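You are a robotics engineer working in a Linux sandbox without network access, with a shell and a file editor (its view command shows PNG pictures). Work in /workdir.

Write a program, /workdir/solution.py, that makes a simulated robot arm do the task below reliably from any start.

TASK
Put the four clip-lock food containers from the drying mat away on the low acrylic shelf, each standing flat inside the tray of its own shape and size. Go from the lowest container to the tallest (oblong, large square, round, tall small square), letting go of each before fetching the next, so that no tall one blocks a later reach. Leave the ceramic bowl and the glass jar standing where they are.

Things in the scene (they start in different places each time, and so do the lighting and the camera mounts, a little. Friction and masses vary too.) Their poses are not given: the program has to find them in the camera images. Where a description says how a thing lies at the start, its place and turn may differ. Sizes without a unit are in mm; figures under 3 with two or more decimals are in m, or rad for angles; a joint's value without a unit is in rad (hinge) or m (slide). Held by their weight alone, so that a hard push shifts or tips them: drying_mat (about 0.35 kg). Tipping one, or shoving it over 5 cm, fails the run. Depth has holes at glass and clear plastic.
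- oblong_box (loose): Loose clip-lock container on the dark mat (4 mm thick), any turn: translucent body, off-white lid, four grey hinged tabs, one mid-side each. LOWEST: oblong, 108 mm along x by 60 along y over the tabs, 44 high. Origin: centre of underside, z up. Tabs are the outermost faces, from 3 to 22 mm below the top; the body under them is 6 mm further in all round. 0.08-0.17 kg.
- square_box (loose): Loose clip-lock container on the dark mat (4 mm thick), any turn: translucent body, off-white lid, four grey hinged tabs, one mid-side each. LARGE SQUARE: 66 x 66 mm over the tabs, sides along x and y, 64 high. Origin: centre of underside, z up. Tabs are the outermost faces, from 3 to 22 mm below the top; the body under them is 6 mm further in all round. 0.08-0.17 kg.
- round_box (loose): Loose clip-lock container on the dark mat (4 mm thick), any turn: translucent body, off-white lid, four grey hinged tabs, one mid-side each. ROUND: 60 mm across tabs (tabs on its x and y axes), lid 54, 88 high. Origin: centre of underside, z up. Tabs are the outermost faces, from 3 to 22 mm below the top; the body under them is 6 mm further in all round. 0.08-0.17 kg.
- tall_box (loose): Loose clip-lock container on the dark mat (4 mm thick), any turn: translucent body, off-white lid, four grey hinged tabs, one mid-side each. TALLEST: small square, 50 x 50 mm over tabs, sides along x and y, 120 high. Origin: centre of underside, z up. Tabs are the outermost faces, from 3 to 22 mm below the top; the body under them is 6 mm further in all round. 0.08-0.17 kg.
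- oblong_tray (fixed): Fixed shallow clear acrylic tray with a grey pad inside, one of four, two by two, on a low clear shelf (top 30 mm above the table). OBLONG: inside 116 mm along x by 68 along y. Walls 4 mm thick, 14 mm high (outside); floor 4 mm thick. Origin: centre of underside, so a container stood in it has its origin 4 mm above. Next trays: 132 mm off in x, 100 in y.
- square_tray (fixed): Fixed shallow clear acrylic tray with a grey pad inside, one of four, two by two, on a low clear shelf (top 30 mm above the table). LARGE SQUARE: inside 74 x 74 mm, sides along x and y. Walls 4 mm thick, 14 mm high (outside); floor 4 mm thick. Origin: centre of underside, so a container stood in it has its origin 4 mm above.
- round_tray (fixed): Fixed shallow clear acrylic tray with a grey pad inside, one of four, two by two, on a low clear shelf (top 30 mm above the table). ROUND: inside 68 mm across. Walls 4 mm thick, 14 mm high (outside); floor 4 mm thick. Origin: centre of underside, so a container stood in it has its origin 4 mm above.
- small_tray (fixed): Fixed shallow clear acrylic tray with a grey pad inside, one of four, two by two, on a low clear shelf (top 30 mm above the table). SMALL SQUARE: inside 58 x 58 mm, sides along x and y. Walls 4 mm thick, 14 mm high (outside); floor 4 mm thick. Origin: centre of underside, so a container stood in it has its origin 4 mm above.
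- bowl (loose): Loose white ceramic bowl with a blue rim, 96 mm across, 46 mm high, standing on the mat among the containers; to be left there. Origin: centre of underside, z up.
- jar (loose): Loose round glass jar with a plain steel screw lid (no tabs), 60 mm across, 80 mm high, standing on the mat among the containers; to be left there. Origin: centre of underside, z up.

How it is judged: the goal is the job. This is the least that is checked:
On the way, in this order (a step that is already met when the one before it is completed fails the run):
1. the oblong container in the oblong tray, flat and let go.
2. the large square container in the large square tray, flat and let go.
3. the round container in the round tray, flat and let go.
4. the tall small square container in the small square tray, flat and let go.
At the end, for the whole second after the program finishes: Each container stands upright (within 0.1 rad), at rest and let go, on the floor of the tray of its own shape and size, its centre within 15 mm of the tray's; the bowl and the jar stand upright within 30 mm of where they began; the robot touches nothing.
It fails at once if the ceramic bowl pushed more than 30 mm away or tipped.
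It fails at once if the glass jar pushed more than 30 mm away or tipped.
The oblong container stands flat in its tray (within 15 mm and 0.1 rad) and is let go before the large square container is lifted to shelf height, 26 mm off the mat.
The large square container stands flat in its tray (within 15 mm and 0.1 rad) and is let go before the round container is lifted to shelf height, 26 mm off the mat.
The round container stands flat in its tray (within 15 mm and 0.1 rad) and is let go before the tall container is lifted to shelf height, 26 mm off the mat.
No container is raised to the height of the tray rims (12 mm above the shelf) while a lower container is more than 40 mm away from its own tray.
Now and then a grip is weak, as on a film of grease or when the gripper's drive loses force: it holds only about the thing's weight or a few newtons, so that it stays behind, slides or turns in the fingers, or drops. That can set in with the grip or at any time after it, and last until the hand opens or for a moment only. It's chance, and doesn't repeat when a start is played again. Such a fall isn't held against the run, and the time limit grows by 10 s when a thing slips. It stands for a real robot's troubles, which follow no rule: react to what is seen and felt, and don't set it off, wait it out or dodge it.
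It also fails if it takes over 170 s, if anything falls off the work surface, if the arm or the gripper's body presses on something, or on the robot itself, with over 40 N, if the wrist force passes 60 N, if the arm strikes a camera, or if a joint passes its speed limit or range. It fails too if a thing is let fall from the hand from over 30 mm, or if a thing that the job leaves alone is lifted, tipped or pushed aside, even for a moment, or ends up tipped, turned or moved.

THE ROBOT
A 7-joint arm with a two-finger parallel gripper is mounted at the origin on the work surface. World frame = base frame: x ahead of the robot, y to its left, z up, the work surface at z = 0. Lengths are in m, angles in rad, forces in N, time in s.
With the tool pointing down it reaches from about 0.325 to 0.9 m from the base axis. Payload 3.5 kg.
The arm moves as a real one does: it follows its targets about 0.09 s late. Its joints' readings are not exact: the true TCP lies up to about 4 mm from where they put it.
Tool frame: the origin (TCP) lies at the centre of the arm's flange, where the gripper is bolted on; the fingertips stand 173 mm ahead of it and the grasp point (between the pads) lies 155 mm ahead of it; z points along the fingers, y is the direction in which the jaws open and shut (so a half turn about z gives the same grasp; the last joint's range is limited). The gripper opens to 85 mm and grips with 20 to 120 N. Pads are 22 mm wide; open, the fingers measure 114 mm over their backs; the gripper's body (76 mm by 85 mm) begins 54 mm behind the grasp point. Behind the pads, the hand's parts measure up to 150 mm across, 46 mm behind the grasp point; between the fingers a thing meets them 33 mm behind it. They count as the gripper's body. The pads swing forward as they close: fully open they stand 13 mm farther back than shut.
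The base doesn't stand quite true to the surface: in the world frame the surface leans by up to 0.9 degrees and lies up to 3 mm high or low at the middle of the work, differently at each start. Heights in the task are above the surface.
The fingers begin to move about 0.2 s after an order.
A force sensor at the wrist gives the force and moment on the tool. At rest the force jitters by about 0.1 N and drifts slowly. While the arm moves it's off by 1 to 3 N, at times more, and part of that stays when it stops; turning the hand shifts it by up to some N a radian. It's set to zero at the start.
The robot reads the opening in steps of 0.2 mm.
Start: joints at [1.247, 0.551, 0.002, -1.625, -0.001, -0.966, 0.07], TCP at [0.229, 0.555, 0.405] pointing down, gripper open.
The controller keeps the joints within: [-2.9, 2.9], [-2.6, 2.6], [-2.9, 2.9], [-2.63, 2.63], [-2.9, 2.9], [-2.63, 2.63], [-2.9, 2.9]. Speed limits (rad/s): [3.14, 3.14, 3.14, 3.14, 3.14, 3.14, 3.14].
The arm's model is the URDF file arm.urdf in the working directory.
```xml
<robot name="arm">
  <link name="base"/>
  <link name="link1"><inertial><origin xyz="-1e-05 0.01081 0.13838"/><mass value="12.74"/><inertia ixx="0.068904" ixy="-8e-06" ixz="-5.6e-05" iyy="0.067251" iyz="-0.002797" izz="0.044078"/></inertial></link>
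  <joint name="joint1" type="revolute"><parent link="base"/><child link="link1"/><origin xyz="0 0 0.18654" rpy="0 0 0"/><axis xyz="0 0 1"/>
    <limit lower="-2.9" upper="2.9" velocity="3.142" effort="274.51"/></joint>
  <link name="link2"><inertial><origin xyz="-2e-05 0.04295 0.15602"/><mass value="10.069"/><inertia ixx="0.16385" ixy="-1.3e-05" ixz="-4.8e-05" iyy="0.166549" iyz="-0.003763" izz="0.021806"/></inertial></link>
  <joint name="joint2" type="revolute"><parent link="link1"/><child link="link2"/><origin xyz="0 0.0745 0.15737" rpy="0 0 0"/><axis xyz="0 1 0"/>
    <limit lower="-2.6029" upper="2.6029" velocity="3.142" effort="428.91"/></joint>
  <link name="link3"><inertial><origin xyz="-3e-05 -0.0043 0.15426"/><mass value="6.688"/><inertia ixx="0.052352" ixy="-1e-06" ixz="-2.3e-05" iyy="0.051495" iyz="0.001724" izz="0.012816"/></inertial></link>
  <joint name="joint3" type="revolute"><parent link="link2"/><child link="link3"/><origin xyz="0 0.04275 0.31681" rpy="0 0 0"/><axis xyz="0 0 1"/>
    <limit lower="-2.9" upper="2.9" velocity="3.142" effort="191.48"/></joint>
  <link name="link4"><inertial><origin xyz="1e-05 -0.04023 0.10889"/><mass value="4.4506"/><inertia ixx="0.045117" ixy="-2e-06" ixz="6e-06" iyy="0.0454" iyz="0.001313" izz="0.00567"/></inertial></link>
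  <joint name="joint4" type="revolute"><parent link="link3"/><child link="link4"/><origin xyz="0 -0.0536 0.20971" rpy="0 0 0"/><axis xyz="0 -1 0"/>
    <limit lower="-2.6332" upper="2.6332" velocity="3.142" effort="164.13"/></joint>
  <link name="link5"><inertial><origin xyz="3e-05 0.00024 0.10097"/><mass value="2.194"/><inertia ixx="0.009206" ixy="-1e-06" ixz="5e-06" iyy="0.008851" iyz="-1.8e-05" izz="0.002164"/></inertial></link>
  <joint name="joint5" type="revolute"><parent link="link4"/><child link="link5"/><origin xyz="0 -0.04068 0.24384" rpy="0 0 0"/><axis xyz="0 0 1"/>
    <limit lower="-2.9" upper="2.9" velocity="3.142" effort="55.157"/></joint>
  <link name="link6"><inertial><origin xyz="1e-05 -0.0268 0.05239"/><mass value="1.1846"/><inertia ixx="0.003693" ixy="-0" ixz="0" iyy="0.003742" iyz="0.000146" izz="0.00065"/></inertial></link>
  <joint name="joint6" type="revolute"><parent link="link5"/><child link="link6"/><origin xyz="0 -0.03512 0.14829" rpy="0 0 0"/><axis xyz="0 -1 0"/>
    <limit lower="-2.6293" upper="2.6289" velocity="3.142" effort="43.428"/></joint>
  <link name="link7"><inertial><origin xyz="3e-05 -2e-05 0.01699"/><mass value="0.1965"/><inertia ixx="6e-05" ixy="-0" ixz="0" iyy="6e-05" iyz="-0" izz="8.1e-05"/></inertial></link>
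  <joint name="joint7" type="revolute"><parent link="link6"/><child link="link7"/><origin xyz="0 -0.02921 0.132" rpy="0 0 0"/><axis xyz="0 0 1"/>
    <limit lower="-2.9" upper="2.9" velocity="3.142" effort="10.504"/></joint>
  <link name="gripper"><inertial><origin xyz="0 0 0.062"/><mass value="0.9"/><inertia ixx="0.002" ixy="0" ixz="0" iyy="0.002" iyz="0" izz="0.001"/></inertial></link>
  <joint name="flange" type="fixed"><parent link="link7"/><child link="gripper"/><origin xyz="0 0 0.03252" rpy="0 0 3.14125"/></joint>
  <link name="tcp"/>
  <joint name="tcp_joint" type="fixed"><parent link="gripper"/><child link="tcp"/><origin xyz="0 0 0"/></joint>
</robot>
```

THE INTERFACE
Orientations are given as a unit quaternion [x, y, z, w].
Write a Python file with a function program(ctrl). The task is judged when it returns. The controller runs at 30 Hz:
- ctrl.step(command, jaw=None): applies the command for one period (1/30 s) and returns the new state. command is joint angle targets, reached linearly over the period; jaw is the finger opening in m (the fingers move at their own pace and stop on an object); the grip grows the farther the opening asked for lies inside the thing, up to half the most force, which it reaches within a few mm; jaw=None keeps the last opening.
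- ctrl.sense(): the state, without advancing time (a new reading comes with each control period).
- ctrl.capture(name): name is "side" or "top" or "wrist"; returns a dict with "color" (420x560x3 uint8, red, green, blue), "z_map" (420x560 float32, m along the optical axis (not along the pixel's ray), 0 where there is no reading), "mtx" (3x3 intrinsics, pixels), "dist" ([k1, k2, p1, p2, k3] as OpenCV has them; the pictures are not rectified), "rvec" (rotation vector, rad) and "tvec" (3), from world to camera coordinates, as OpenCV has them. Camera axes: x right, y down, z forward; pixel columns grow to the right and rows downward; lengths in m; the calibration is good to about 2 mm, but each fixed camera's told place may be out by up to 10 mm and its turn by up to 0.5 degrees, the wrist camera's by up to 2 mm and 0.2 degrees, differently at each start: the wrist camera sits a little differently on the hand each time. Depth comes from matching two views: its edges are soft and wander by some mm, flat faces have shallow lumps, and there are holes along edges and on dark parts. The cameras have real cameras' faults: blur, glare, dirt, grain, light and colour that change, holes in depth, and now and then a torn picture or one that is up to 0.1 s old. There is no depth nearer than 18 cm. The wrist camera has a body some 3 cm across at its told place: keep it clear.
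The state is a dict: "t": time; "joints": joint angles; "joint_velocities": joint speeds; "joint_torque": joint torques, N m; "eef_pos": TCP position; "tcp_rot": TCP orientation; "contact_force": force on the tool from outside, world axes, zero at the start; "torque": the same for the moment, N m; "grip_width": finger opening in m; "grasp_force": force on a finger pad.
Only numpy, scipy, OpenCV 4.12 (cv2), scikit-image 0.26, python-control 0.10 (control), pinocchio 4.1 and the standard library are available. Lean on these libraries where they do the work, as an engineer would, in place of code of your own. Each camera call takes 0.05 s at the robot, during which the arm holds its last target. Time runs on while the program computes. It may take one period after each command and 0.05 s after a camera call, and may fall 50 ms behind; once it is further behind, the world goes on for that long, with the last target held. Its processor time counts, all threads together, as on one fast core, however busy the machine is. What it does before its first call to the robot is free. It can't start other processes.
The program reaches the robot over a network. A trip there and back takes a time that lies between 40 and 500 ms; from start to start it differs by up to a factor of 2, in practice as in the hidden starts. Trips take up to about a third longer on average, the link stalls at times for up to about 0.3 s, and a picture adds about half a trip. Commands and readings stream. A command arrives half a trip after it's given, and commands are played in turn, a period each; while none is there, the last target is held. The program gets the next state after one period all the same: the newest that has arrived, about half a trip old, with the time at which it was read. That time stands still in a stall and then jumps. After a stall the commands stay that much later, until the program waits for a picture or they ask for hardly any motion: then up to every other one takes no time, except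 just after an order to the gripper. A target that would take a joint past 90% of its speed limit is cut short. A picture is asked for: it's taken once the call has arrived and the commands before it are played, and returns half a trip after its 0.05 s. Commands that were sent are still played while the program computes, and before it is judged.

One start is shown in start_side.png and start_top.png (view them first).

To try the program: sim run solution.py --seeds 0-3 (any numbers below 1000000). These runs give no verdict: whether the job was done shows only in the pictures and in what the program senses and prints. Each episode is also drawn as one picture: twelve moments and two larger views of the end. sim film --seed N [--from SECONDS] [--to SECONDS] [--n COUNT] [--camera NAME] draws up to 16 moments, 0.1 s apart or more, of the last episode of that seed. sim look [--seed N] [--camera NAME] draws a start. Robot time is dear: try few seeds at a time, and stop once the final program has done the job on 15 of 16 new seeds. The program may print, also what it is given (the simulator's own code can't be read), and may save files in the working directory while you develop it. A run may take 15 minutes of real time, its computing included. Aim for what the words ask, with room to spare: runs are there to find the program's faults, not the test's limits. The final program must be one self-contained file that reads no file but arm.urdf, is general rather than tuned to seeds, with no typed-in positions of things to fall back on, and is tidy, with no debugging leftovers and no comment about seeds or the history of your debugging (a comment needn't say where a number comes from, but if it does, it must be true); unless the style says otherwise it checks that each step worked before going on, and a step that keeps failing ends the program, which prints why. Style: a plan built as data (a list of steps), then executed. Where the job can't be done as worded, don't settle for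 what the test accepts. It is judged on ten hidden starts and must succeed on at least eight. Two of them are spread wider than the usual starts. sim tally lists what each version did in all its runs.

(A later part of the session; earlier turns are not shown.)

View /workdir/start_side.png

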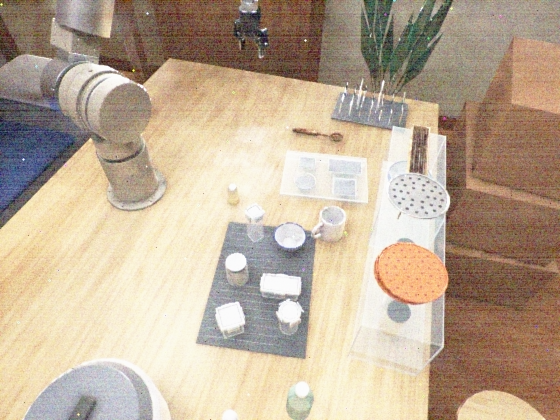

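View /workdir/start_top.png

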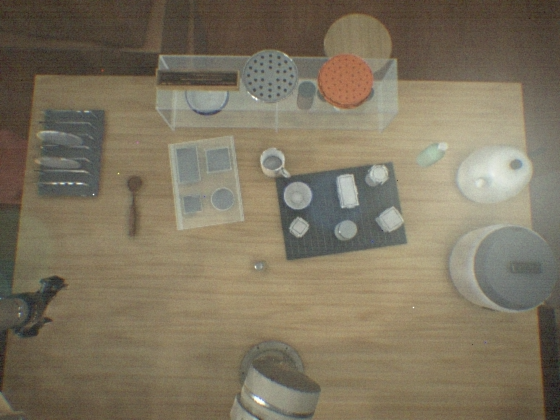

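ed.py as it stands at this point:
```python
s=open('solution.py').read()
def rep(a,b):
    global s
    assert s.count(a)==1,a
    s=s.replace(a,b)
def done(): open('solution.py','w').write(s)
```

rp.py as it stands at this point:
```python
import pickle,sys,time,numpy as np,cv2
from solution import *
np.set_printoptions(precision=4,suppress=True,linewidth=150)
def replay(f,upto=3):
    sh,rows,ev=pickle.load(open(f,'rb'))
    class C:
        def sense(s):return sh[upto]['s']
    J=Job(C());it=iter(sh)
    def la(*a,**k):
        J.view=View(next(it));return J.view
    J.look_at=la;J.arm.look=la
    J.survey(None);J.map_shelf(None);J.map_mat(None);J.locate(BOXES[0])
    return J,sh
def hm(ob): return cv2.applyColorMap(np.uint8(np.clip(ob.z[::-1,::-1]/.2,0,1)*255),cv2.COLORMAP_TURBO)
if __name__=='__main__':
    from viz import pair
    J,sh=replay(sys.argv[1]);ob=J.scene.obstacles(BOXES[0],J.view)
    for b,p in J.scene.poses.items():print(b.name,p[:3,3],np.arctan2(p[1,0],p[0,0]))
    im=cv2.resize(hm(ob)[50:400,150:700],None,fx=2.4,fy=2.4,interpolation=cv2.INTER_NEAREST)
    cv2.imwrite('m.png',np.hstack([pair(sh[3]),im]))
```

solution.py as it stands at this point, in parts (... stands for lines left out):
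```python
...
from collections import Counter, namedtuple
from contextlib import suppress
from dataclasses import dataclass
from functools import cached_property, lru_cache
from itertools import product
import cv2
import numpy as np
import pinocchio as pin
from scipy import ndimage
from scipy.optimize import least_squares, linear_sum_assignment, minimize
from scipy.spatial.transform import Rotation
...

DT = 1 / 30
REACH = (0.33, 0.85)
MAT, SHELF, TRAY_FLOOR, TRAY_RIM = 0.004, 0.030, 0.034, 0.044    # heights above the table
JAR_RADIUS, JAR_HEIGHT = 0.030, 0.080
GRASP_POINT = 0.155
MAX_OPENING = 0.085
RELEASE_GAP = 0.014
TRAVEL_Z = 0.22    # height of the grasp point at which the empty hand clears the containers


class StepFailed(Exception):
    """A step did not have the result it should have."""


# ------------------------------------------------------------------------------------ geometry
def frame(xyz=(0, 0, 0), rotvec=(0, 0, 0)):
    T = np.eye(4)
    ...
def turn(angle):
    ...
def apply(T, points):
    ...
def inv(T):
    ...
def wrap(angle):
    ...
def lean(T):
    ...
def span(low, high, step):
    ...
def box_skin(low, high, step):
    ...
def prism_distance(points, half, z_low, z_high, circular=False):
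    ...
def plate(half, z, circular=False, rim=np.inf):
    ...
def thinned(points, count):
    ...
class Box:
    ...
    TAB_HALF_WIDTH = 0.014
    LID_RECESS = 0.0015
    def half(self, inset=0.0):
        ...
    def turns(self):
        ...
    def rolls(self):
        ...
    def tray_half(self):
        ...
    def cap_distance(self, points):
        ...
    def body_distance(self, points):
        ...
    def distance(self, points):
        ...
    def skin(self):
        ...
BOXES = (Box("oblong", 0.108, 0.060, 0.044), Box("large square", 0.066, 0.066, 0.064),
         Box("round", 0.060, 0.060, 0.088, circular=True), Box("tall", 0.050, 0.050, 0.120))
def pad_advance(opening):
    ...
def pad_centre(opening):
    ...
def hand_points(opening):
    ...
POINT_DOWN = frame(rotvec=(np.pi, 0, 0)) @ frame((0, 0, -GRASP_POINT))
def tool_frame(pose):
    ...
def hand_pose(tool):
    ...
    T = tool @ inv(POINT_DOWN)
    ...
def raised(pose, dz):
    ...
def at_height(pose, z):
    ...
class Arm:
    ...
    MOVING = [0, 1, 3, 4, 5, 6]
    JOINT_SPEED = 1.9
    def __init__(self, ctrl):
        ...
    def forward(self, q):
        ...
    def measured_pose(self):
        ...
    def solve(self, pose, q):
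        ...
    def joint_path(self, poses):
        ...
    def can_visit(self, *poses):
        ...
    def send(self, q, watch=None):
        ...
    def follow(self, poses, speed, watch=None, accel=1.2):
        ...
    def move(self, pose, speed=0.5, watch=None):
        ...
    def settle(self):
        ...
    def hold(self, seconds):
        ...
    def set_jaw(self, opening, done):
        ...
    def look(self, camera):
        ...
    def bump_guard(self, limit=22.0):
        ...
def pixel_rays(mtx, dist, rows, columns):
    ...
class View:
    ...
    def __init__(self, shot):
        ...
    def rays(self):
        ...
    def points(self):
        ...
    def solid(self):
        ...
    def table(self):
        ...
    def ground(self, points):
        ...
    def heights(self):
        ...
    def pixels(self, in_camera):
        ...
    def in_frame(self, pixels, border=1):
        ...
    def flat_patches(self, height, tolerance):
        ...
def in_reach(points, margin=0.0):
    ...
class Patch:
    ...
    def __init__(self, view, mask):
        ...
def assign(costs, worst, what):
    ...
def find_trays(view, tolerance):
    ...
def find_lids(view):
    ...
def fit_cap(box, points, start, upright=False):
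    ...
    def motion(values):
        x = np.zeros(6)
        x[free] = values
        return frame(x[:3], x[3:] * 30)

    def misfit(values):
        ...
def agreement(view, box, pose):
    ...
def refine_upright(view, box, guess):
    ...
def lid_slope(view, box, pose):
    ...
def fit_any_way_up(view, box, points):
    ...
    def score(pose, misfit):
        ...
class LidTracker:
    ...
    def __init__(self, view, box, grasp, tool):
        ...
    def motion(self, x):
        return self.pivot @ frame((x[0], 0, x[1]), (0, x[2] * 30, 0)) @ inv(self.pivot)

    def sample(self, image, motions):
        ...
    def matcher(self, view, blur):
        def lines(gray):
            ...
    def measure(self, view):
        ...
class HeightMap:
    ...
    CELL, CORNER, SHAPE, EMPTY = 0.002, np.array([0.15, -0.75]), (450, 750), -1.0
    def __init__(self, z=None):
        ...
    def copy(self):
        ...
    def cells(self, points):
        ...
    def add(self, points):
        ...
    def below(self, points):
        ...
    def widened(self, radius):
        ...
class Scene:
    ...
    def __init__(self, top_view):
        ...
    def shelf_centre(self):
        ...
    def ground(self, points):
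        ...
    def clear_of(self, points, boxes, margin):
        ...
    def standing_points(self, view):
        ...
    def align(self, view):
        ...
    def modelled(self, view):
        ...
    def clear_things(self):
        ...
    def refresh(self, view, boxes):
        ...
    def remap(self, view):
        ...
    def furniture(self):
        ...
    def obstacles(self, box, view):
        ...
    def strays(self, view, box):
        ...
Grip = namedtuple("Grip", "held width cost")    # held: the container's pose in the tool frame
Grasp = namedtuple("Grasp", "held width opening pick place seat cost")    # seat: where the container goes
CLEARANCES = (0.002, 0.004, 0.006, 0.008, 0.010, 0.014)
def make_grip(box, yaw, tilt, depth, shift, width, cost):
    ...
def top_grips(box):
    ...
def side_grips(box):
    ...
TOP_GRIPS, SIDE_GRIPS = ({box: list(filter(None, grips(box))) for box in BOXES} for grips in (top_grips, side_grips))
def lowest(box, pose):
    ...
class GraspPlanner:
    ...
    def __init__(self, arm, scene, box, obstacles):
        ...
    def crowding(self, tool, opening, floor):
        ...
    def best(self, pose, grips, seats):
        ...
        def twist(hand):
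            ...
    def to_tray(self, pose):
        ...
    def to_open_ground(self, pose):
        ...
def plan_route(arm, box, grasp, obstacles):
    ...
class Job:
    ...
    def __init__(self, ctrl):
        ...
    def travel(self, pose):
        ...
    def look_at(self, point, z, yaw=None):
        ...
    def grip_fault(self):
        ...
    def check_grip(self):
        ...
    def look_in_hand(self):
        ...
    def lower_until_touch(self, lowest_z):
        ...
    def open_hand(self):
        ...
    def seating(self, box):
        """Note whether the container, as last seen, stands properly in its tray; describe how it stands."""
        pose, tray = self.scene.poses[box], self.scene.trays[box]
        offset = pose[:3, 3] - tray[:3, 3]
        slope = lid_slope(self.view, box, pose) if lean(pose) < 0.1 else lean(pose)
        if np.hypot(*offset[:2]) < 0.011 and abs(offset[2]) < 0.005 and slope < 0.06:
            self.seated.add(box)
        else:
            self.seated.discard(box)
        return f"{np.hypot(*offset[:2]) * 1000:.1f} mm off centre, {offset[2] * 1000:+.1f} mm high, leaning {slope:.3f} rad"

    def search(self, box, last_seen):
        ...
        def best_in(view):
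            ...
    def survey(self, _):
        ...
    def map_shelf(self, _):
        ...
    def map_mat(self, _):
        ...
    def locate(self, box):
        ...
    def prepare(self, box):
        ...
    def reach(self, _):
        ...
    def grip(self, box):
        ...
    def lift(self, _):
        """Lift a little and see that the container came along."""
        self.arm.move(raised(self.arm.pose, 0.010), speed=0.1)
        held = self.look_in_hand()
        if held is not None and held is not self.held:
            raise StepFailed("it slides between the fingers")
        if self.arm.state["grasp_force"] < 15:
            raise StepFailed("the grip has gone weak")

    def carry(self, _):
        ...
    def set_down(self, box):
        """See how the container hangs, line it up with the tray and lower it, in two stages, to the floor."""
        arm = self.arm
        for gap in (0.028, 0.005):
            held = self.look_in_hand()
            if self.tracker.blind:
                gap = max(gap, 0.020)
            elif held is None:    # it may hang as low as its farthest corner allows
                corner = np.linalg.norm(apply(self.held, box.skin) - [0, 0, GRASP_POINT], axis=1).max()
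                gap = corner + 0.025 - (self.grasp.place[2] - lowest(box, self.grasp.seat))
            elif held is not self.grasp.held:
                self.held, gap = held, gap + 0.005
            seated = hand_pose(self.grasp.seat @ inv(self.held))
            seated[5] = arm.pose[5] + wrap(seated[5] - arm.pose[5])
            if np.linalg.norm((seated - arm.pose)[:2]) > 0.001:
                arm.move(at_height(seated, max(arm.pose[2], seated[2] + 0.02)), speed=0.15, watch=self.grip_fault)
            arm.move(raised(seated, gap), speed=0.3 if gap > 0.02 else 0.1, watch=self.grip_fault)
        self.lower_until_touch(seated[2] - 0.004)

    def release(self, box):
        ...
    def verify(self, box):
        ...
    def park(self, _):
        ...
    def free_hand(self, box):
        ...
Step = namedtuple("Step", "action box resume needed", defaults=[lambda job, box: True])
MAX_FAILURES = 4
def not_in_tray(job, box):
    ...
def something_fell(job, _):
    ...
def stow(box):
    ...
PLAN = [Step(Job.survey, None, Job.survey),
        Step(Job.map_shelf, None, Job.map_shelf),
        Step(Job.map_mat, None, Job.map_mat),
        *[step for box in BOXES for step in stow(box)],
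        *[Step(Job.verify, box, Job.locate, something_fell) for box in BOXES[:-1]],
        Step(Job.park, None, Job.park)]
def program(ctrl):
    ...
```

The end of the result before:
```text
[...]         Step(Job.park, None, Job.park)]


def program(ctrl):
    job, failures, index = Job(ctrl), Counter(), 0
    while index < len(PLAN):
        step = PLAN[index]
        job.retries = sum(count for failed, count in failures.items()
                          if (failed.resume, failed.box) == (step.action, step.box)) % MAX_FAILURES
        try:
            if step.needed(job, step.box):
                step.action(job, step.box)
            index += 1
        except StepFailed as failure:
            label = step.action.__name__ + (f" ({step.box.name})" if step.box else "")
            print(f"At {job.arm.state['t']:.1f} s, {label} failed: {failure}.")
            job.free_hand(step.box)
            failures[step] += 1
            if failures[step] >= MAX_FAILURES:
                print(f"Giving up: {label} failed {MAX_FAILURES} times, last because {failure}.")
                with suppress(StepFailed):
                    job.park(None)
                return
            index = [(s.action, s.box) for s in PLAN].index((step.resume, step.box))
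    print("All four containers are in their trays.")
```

```bash
cd /workdir; python - <<'E'
from ed import *
rep('''            elif held is not self.grasp.held:
                self.held, gap = held, gap + 0.005
''','''            else:
                self.held, gap = held, gap if held is self.grasp.held else gap + 0.005
''')
rep('''        return f"{np.hypot(*offset[:2]) * 1000:.1f} mm off centre, {offset[2] * 1000:+.1f} mm high, leaning {slope:.3f} rad"
''','''        return (f"{np.hypot(*offset[:2]) * 1000:.1f} mm off centre, {offset[2] * 1000:+.1f} mm high, "
                f"leaning {slope:.3f} rad")
''')
rep("x[3:] * 30)","x[3:] / LEVER)")
rep("x[2] * 30, 0)","x[2] / LEVER, 0)")
rep("RELEASE_GAP = 0.014\n","RELEASE_GAP = 0.014\nLEVER = 1 / 30    # in pose fits a turn is counted as the arc it makes at this radius\n")
rep('''            raise StepFailed("it slides between the fingers")''','''            raise StepFailed("it slides between the fingers")''')
done()
E
cat > mc.py <<'E'
from rp import *
import glob
from multiprocessing import Pool
from scipy.spatial import cKDTree
J,sh=replay('data/r2187640.pkl');S=J.scene;S.standing_points=lambda v:np.zeros((0,3))
base=S.fixed.z.copy();base[140:290,150:390]=-1
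ring=np.vstack([plate((r,r),z,True,.003) for r,z in((.048,.046),(.04,.03))])
shapes=[b.skin[::7] for b in BOXES]+[plate((.03,.03),.08,True,.003),ring]
def gap(a,b): return cKDTree(a[:,:2]).query(b[::3,:2])[0].min()
def one(seed):
    r=np.random.default_rng(seed)
    while 1:
        P=[];pts=[]
        for s in shapes:
            for _ in range(60):
                T=frame((.52+r.uniform(-.09,.09),-.2+r.uniform(-.14,.14),.001))@turn(r.uniform(0,7));p=apply(T,s)
                if all(np.linalg.norm(T[:2,3]-U[:2,3])>.06 and gap(p,q)>G for U,q in zip(P,pts)):P.append(T);pts.append(p);break
        if len(P)==6:break
    S.fixed=HeightMap(base.copy());S.fixed.add(pts[5]);S.fixed=S.fixed.widened(.002);S.jar=P[4];S.poses=dict(zip(BOXES,P));o=[]
    for b in BOXES[:3]:
        g=GraspPlanner(J.arm,S,b,S.obstacles(b,J.view)).to_tray(S.poses[b]);o.append(g.cost if g else np.inf);S.poses[b]=S.trays[b]
    return o
gs=[]
for f in glob.glob('data/r2191*.pkl')+glob.glob('data/r2187*.pkl'):
    K,_=replay(f);p=[apply(T,s) for T,s in zip([*K.scene.poses.values(),K.scene.jar],shapes)];gs.append(min(gap(p[i],p[j]) for i in range(5) for j in range(i)))
print('real min gaps',np.sort(gs).round(3))
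for G in(.02,):
    with Pool(4) as p:R=np.array(p.map(one,range(200)))
    print(G,'infeasible',np.isinf(R).mean(0),'tight',(R>45).mean(0))
E
python mc.py
```

```text
real min gaps [0.021 0.022 0.025 0.025 0.026 0.027 0.028 0.029 0.029 0.03  0.03  0.03  0.031 0.032 0.036 0.038 0.041 0.043 0.045 0.046]
0.02 infeasible [0.01 0.   0.  ] tight [0.015 0.    0.   ]
```

```bash
cd /workdir; sim run solution.py --seeds 100-115 | grep -v printed | sed 's/peaks (forces.*limit)/peaks/'
```

```text
seed 100: ran (76.71 s, 3.01 s of it while the program computed)
  peaks: {'wrist_N': 15.46, 'joint_speed': 0.46}
    The oblong container is in its tray: 1.9 mm off centre, +0.4 mm high, leaning 0.003 rad.
    The large square container is in its tray: 1.8 mm off centre, +0.5 mm high, leaning 0.001 rad.
    The round container is in its tray: 2.2 mm off centre, +0.7 mm high, leaning 0.005 rad.
    The tall container is in its tray: 1.9 mm off centre, +0.6 mm high, leaning 0.007 rad.
    All four containers are in their trays.
seed 101: ran (74.94 s, 3.6 s of it while the program computed)
  peaks: {'wrist_N': 14.53, 'joint_speed': 0.55}
    The oblong container is in its tray: 1.3 mm off centre, -0.2 mm high, leaning 0.004 rad.
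    The large square container is in its tray: 0.2 mm off centre, +0.3 mm high, leaning 0.003 rad.
    The round container is in its tray: 2.2 mm off centre, -0.1 mm high, leaning 0.006 rad.
    The tall container is in its tray: 3.1 mm off centre, -0.2 mm high, leaning 0.002 rad.
    All four containers are in their trays.
seed 102: ran (81.43 s, 3.04 s of it while the program computed)
  peaks: {'wrist_N': 15.69, 'joint_speed': 0.6}
    The oblong container is in its tray: 2.6 mm off centre, -0.1 mm high, leaning 0.002 rad.
    The large square container is in its tray: 2.0 mm off centre, +0.8 mm high, leaning 0.007 rad.
    The round container is in its tray: 2.0 mm off centre, +0.6 mm high, leaning 0.009 rad.
    The tall container is in its tray: 1.2 mm off centre, +0.9 mm high, leaning 0.004 rad.
    All four containers are in their trays.
seed 103: ran (82.28 s, 2.93 s of it while the program computed)
  peaks: {'wrist_N': 16.89, 'joint_speed': 0.53}
    The oblong container is in its tray: 1.1 mm off centre, +0.6 mm high, leaning 0.002 rad.
    The large square container is in its tray: 1.2 mm off centre, +0.4 mm high, leaning 0.002 rad.
    The round container is in its tray: 3.0 mm off centre, +1.2 mm high, leaning 0.000 rad.
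    The tall container is in its tray: 0.5 mm off centre, +0.4 mm high, leaning 0.011 rad.
    All four containers are in their trays.
seed 104: ran (81.03 s, 2.67 s of it while the program computed)
  peaks: {'wrist_N': 12.43, 'joint_speed': 0.53}
    The oblong container is in its tray: 2.1 mm off centre, +0.4 mm high, leaning 0.005 rad.
    The large square container is in its tray: 1.0 mm off centre, +0.3 mm high, leaning 0.006 rad.
    The round container is in its tray: 1.6 mm off centre, +0.1 mm high, leaning 0.013 rad.
    The tall container is in its tray: 1.6 mm off centre, +1.2 mm high, leaning 0.012 rad.
    All four containers are in their trays.
seed 105: ran (85.83 s, 3.8 s of it while the program computed)
  peaks: {'wrist_N': 15.48, 'joint_speed': 0.52}
    The oblong container is in its tray: 1.3 mm off centre, +0.5 mm high, leaning 0.001 rad.
    The large square container is in its tray: 2.4 mm off centre, -0.3 mm high, leaning 0.005 rad.
    The round container is in its tray: 3.5 mm off centre, +0.6 mm high, leaning 0.005 rad.
    The tall container is in its tray: 3.2 mm off centre, +0.3 mm high, leaning 0.008 rad.
    All four containers are in their trays.
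seed 106: ran (79.48 s, 3.14 s of it while the program computed)
  peaks: {'wrist_N': 15.14, 'joint_speed': 0.49}
    The oblong container is in its tray: 1.9 mm off centre, -0.6 mm high, leaning 0.008 rad.
    The large square container is in its tray: 0.9 mm off centre, +0.7 mm high, leaning 0.003 rad.
    The round container is in its tray: 0.2 mm off centre, +0.2 mm high, leaning 0.008 rad.
    The tall container is in its tray: 0.9 mm off centre, +0.9 mm high, leaning 0.008 rad.
    All four containers are in their trays.
seed 107: ran (83.18 s, 2.79 s of it while the program computed)
  peaks: {'wrist_N': 15.12, 'joint_speed': 0.44}
    The oblong container is in its tray: 0.5 mm off centre, -0.4 mm high, leaning 0.001 rad.
    The large square container is in its tray: 0.7 mm off centre, +0.5 mm high, leaning 0.005 rad.
    The round container is in its tray: 1.3 mm off centre, -0.9 mm high, leaning 0.006 rad.
    The tall container is in its tray: 0.1 mm off centre, -0.4 mm high, leaning 0.006 rad.
    All four containers are in their trays.
seed 108: ran (85.08 s, 3.67 s of it while the program computed)
  peaks: {'wrist_N': 15.41, 'joint_speed': 0.51}
    The oblong container is in its tray: 1.0 mm off centre, -0.5 mm high, leaning 0.006 rad.
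    At 30.5 s, lift (large square) failed: it slides between the fingers.
    The large square container is in its tray: 2.0 mm off centre, +0.0 mm high, leaning 0.004 rad.
    The round container is in its tray: 2.1 mm off centre, +0.5 mm high, leaning 0.007 rad.
    The tall container is in its tray: 1.8 mm off centre, +0.9 mm high, leaning 0.005 rad.
    All four containers are in their trays.
seed 109: ran (75.76 s, 3.82 s of it while the program computed)
  peaks: {'wrist_N': 13.38, 'joint_speed': 0.46}
    The oblong container is in its tray: 3.7 mm off centre, +0.0 mm high, leaning 0.005 rad.
    The large square container is in its tray: 4.7 mm off centre, +1.0 mm high, leaning 0.003 rad.
    The round container is in its tray: 3.8 mm off centre, +1.1 mm high, leaning 0.005 rad.
    The tall container is in its tray: 1.2 mm off centre, +1.9 mm high, leaning 0.007 rad.
    All four containers are in their trays.
seed 110: ran (74.63 s, 3.0 s of it while the program computed)
  peaks: {'wrist_N': 16.15, 'joint_speed': 0.51}
    The oblong container is in its tray: 1.0 mm off centre, -0.6 mm high, leaning 0.006 rad.
    The large square container is in its tray: 1.6 mm off centre, -0.8 mm high, leaning 0.005 rad.
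    The round container is in its tray: 0.9 mm off centre, +0.2 mm high, leaning 0.009 rad.
    The tall container is in its tray: 1.0 mm off centre, -0.6 mm high, leaning 0.010 rad.
    All four containers are in their trays.
seed 111: ran (85.83 s, 3.42 s of it while the program computed)
  peaks: {'wrist_N': 13.35, 'joint_speed': 0.6}
    The oblong container is in its tray: 2.8 mm off centre, +0.2 mm high, leaning 0.004 rad.
    The large square container is in its tray: 1.2 mm off centre, +1.4 mm high, leaning 0.001 rad.
    The round container is in its tray: 2.9 mm off centre, +0.8 mm high, leaning 0.000 rad.
    The tall container is in its tray: 1.0 mm off centre, +1.4 mm high, leaning 0.006 rad.
    All four containers are in their trays.
seed 112: ran (97.82 s, 3.28 s of it while the program computed)
  peaks: {'wrist_N': 12.46, 'joint_speed': 0.49}
    The oblong container is in its tray: 1.7 mm off centre, -0.6 mm high, leaning 0.001 rad.
    At 33.3 s, lift (large square) failed: it slides between the fingers.
    The large square container is in its tray: 3.1 mm off centre, +0.3 mm high, leaning 0.004 rad.
    The round container is in its tray: 4.1 mm off centre, +0.9 mm high, leaning 0.004 rad.
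    The tall container is in its tray: 2.2 mm off centre, +0.9 mm high, leaning 0.003 rad.
    All four containers are in their trays.
seed 113: ran (120.57 s, 5.2 s of it while the program computed)
  peaks: {'wrist_N': 13.86, 'joint_speed': 0.6}
    The oblong container is in its tray: 1.9 mm off centre, -0.1 mm high, leaning 0.004 rad.
    The large square container is in its tray: 4.7 mm off centre, +0.2 mm high, leaning 0.007 rad.
    The round container is in its tray: 1.2 mm off centre, -0.2 mm high, leaning 0.014 rad.
    At 90.7 s, verify (tall) failed: it is not standing in its tray.
    The tall container is in its tray: 5.5 mm off centre, -0.0 mm high, leaning 0.014 rad.
    All four containers are in their trays.
seed 114: ran (82.7 s, 3.62 s of it while the program computed)
  peaks: {'wrist_N': 17.29, 'joint_speed': 0.5}
    The oblong container is in its tray: 1.0 mm off centre, -0.8 mm high, leaning 0.005 rad.
    The large square container is in its tray: 1.2 mm off centre, +0.6 mm high, leaning 0.009 rad.
    The round container is in its tray: 2.5 mm off centre, -0.1 mm high, leaning 0.001 rad.
    The tall container is in its tray: 1.3 mm off centre, +0.3 mm high, leaning 0.009 rad.
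    All four containers are in their trays.
seed 115: ran (78.49 s, 3.81 s of it while the program computed)
  peaks: {'wrist_N': 14.37, 'joint_speed': 0.6}
    The oblong container is in its tray: 2.4 mm off centre, +0.2 mm high, leaning 0.003 rad.
    The large square container is in its tray: 1.2 mm off centre, +1.7 mm high, leaning 0.002 rad.
    The round container is in its tray: 1.2 mm off centre, +0.7 mm high, leaning 0.005 rad.
    The tall container is in its tray: 2.0 mm off centre, +2.2 mm high, leaning 0.008 rad.
    All four containers are in their trays.
seed 100 drawn, picture: /workdir/pics/film_57_100.png
seed 101 drawn, picture: /workdir/pics/film_57_101.png
seed 102 drawn, picture: /workdir/pics/film_57_102.png
seed 103 drawn, picture: /workdir/pics/film_57_103.png
seed 104 drawn, picture: /workdir/pics/film_57_104.png
seed 105 drawn, picture: /workdir/pics/film_57_105.png
seed 106 drawn, picture: /workdir/pics/film_57_106.png
seed 107 drawn, picture: /workdir/pics/film_57_107.png
seed 108 drawn, picture: /workdir/pics/film_57_108.png
seed 109 drawn, picture: /workdir/pics/film_57_109.png
seed 110 drawn, picture: /workdir/pics/film_57_110.png
seed 111 drawn, picture: /workdir/pics/film_57_111.png
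seed 112 drawn, picture: /workdir/pics/film_57_112.png
seed 113 drawn, picture: /workdir/pics/film_57_113.png
seed 114 drawn, picture: /workdir/pics/film_57_114.png
seed 115 drawn, picture: /workdir/pics/film_57_115.png
16 run
```

```bash
cd /workdir; sim film --seed 113 --from 79 --to 91 --n 16 --camera wrist; python - <<'E'
import cv2,numpy as np
ims=[]
for s in range(100,116):
    a=cv2.imread(f'pics/film_57_{s}.png'); t=cv2.resize(a[675+70:675+330,720:1100],(456,312)); cv2.putText(t,str(s),(4,20),0,.7,(0,255,255),2); ims.append(t)
cv2.imwrite('m.png',np.vstack([np.hstack(ims[i:i+4]) for i in range(0,16,4)]))
E
ls -t pics | head -2
```

View /workdir/m.png

View /workdir/pics/film_57_113.png

```text
picture: /workdir/pics/part_0_113.png
part_0_113.png
film_57_115.png
```

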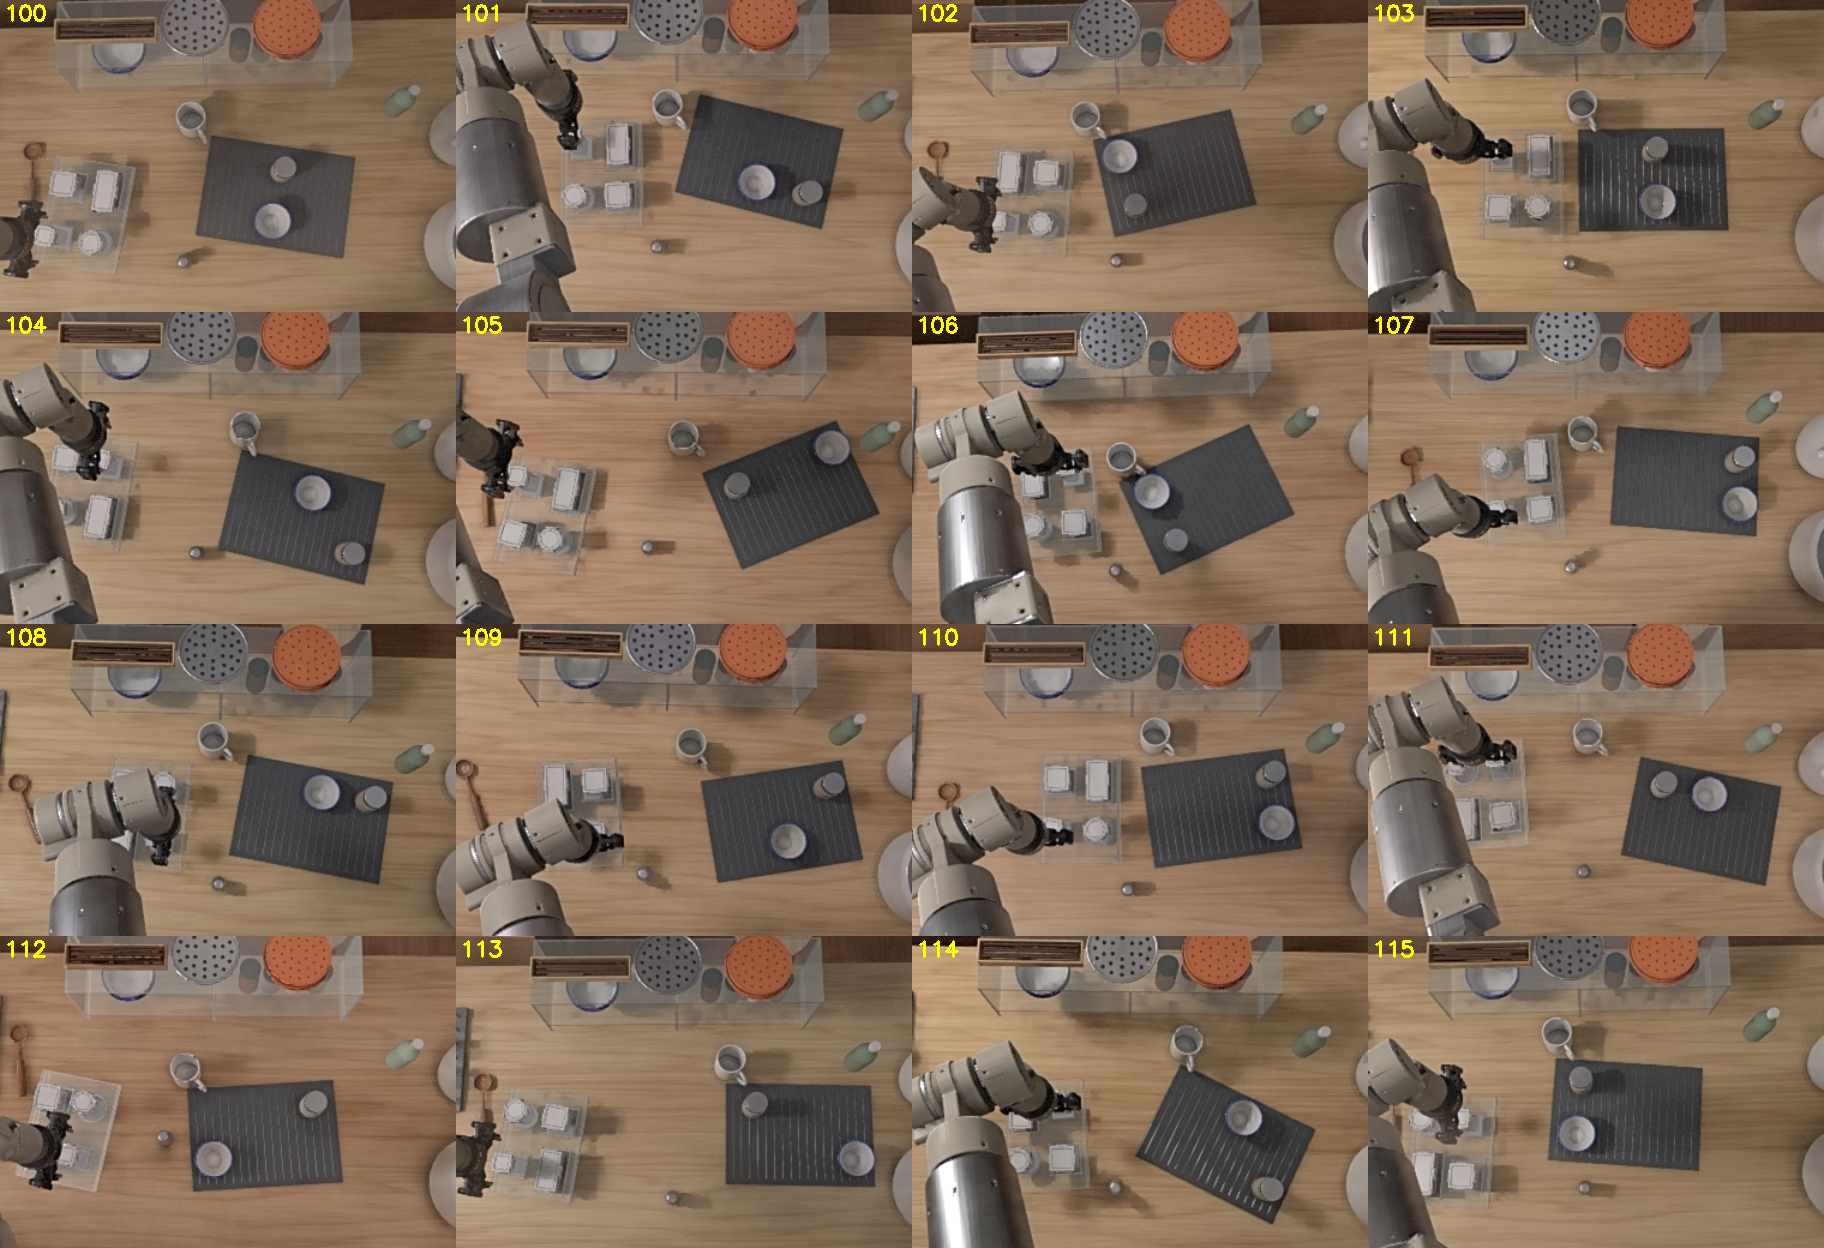

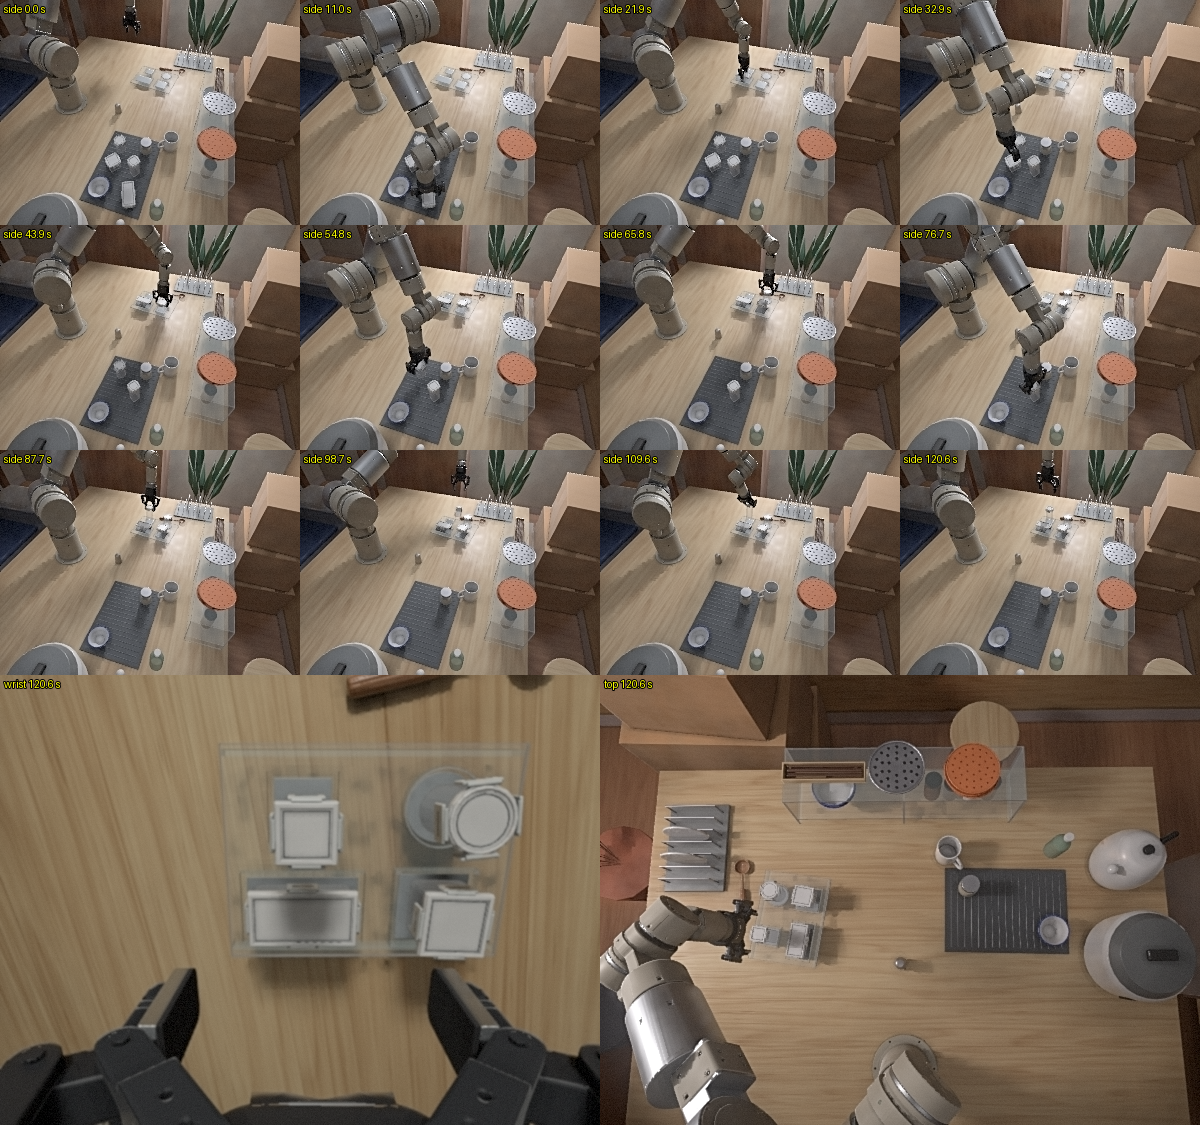

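View /workdir/pics/part_0_113.png

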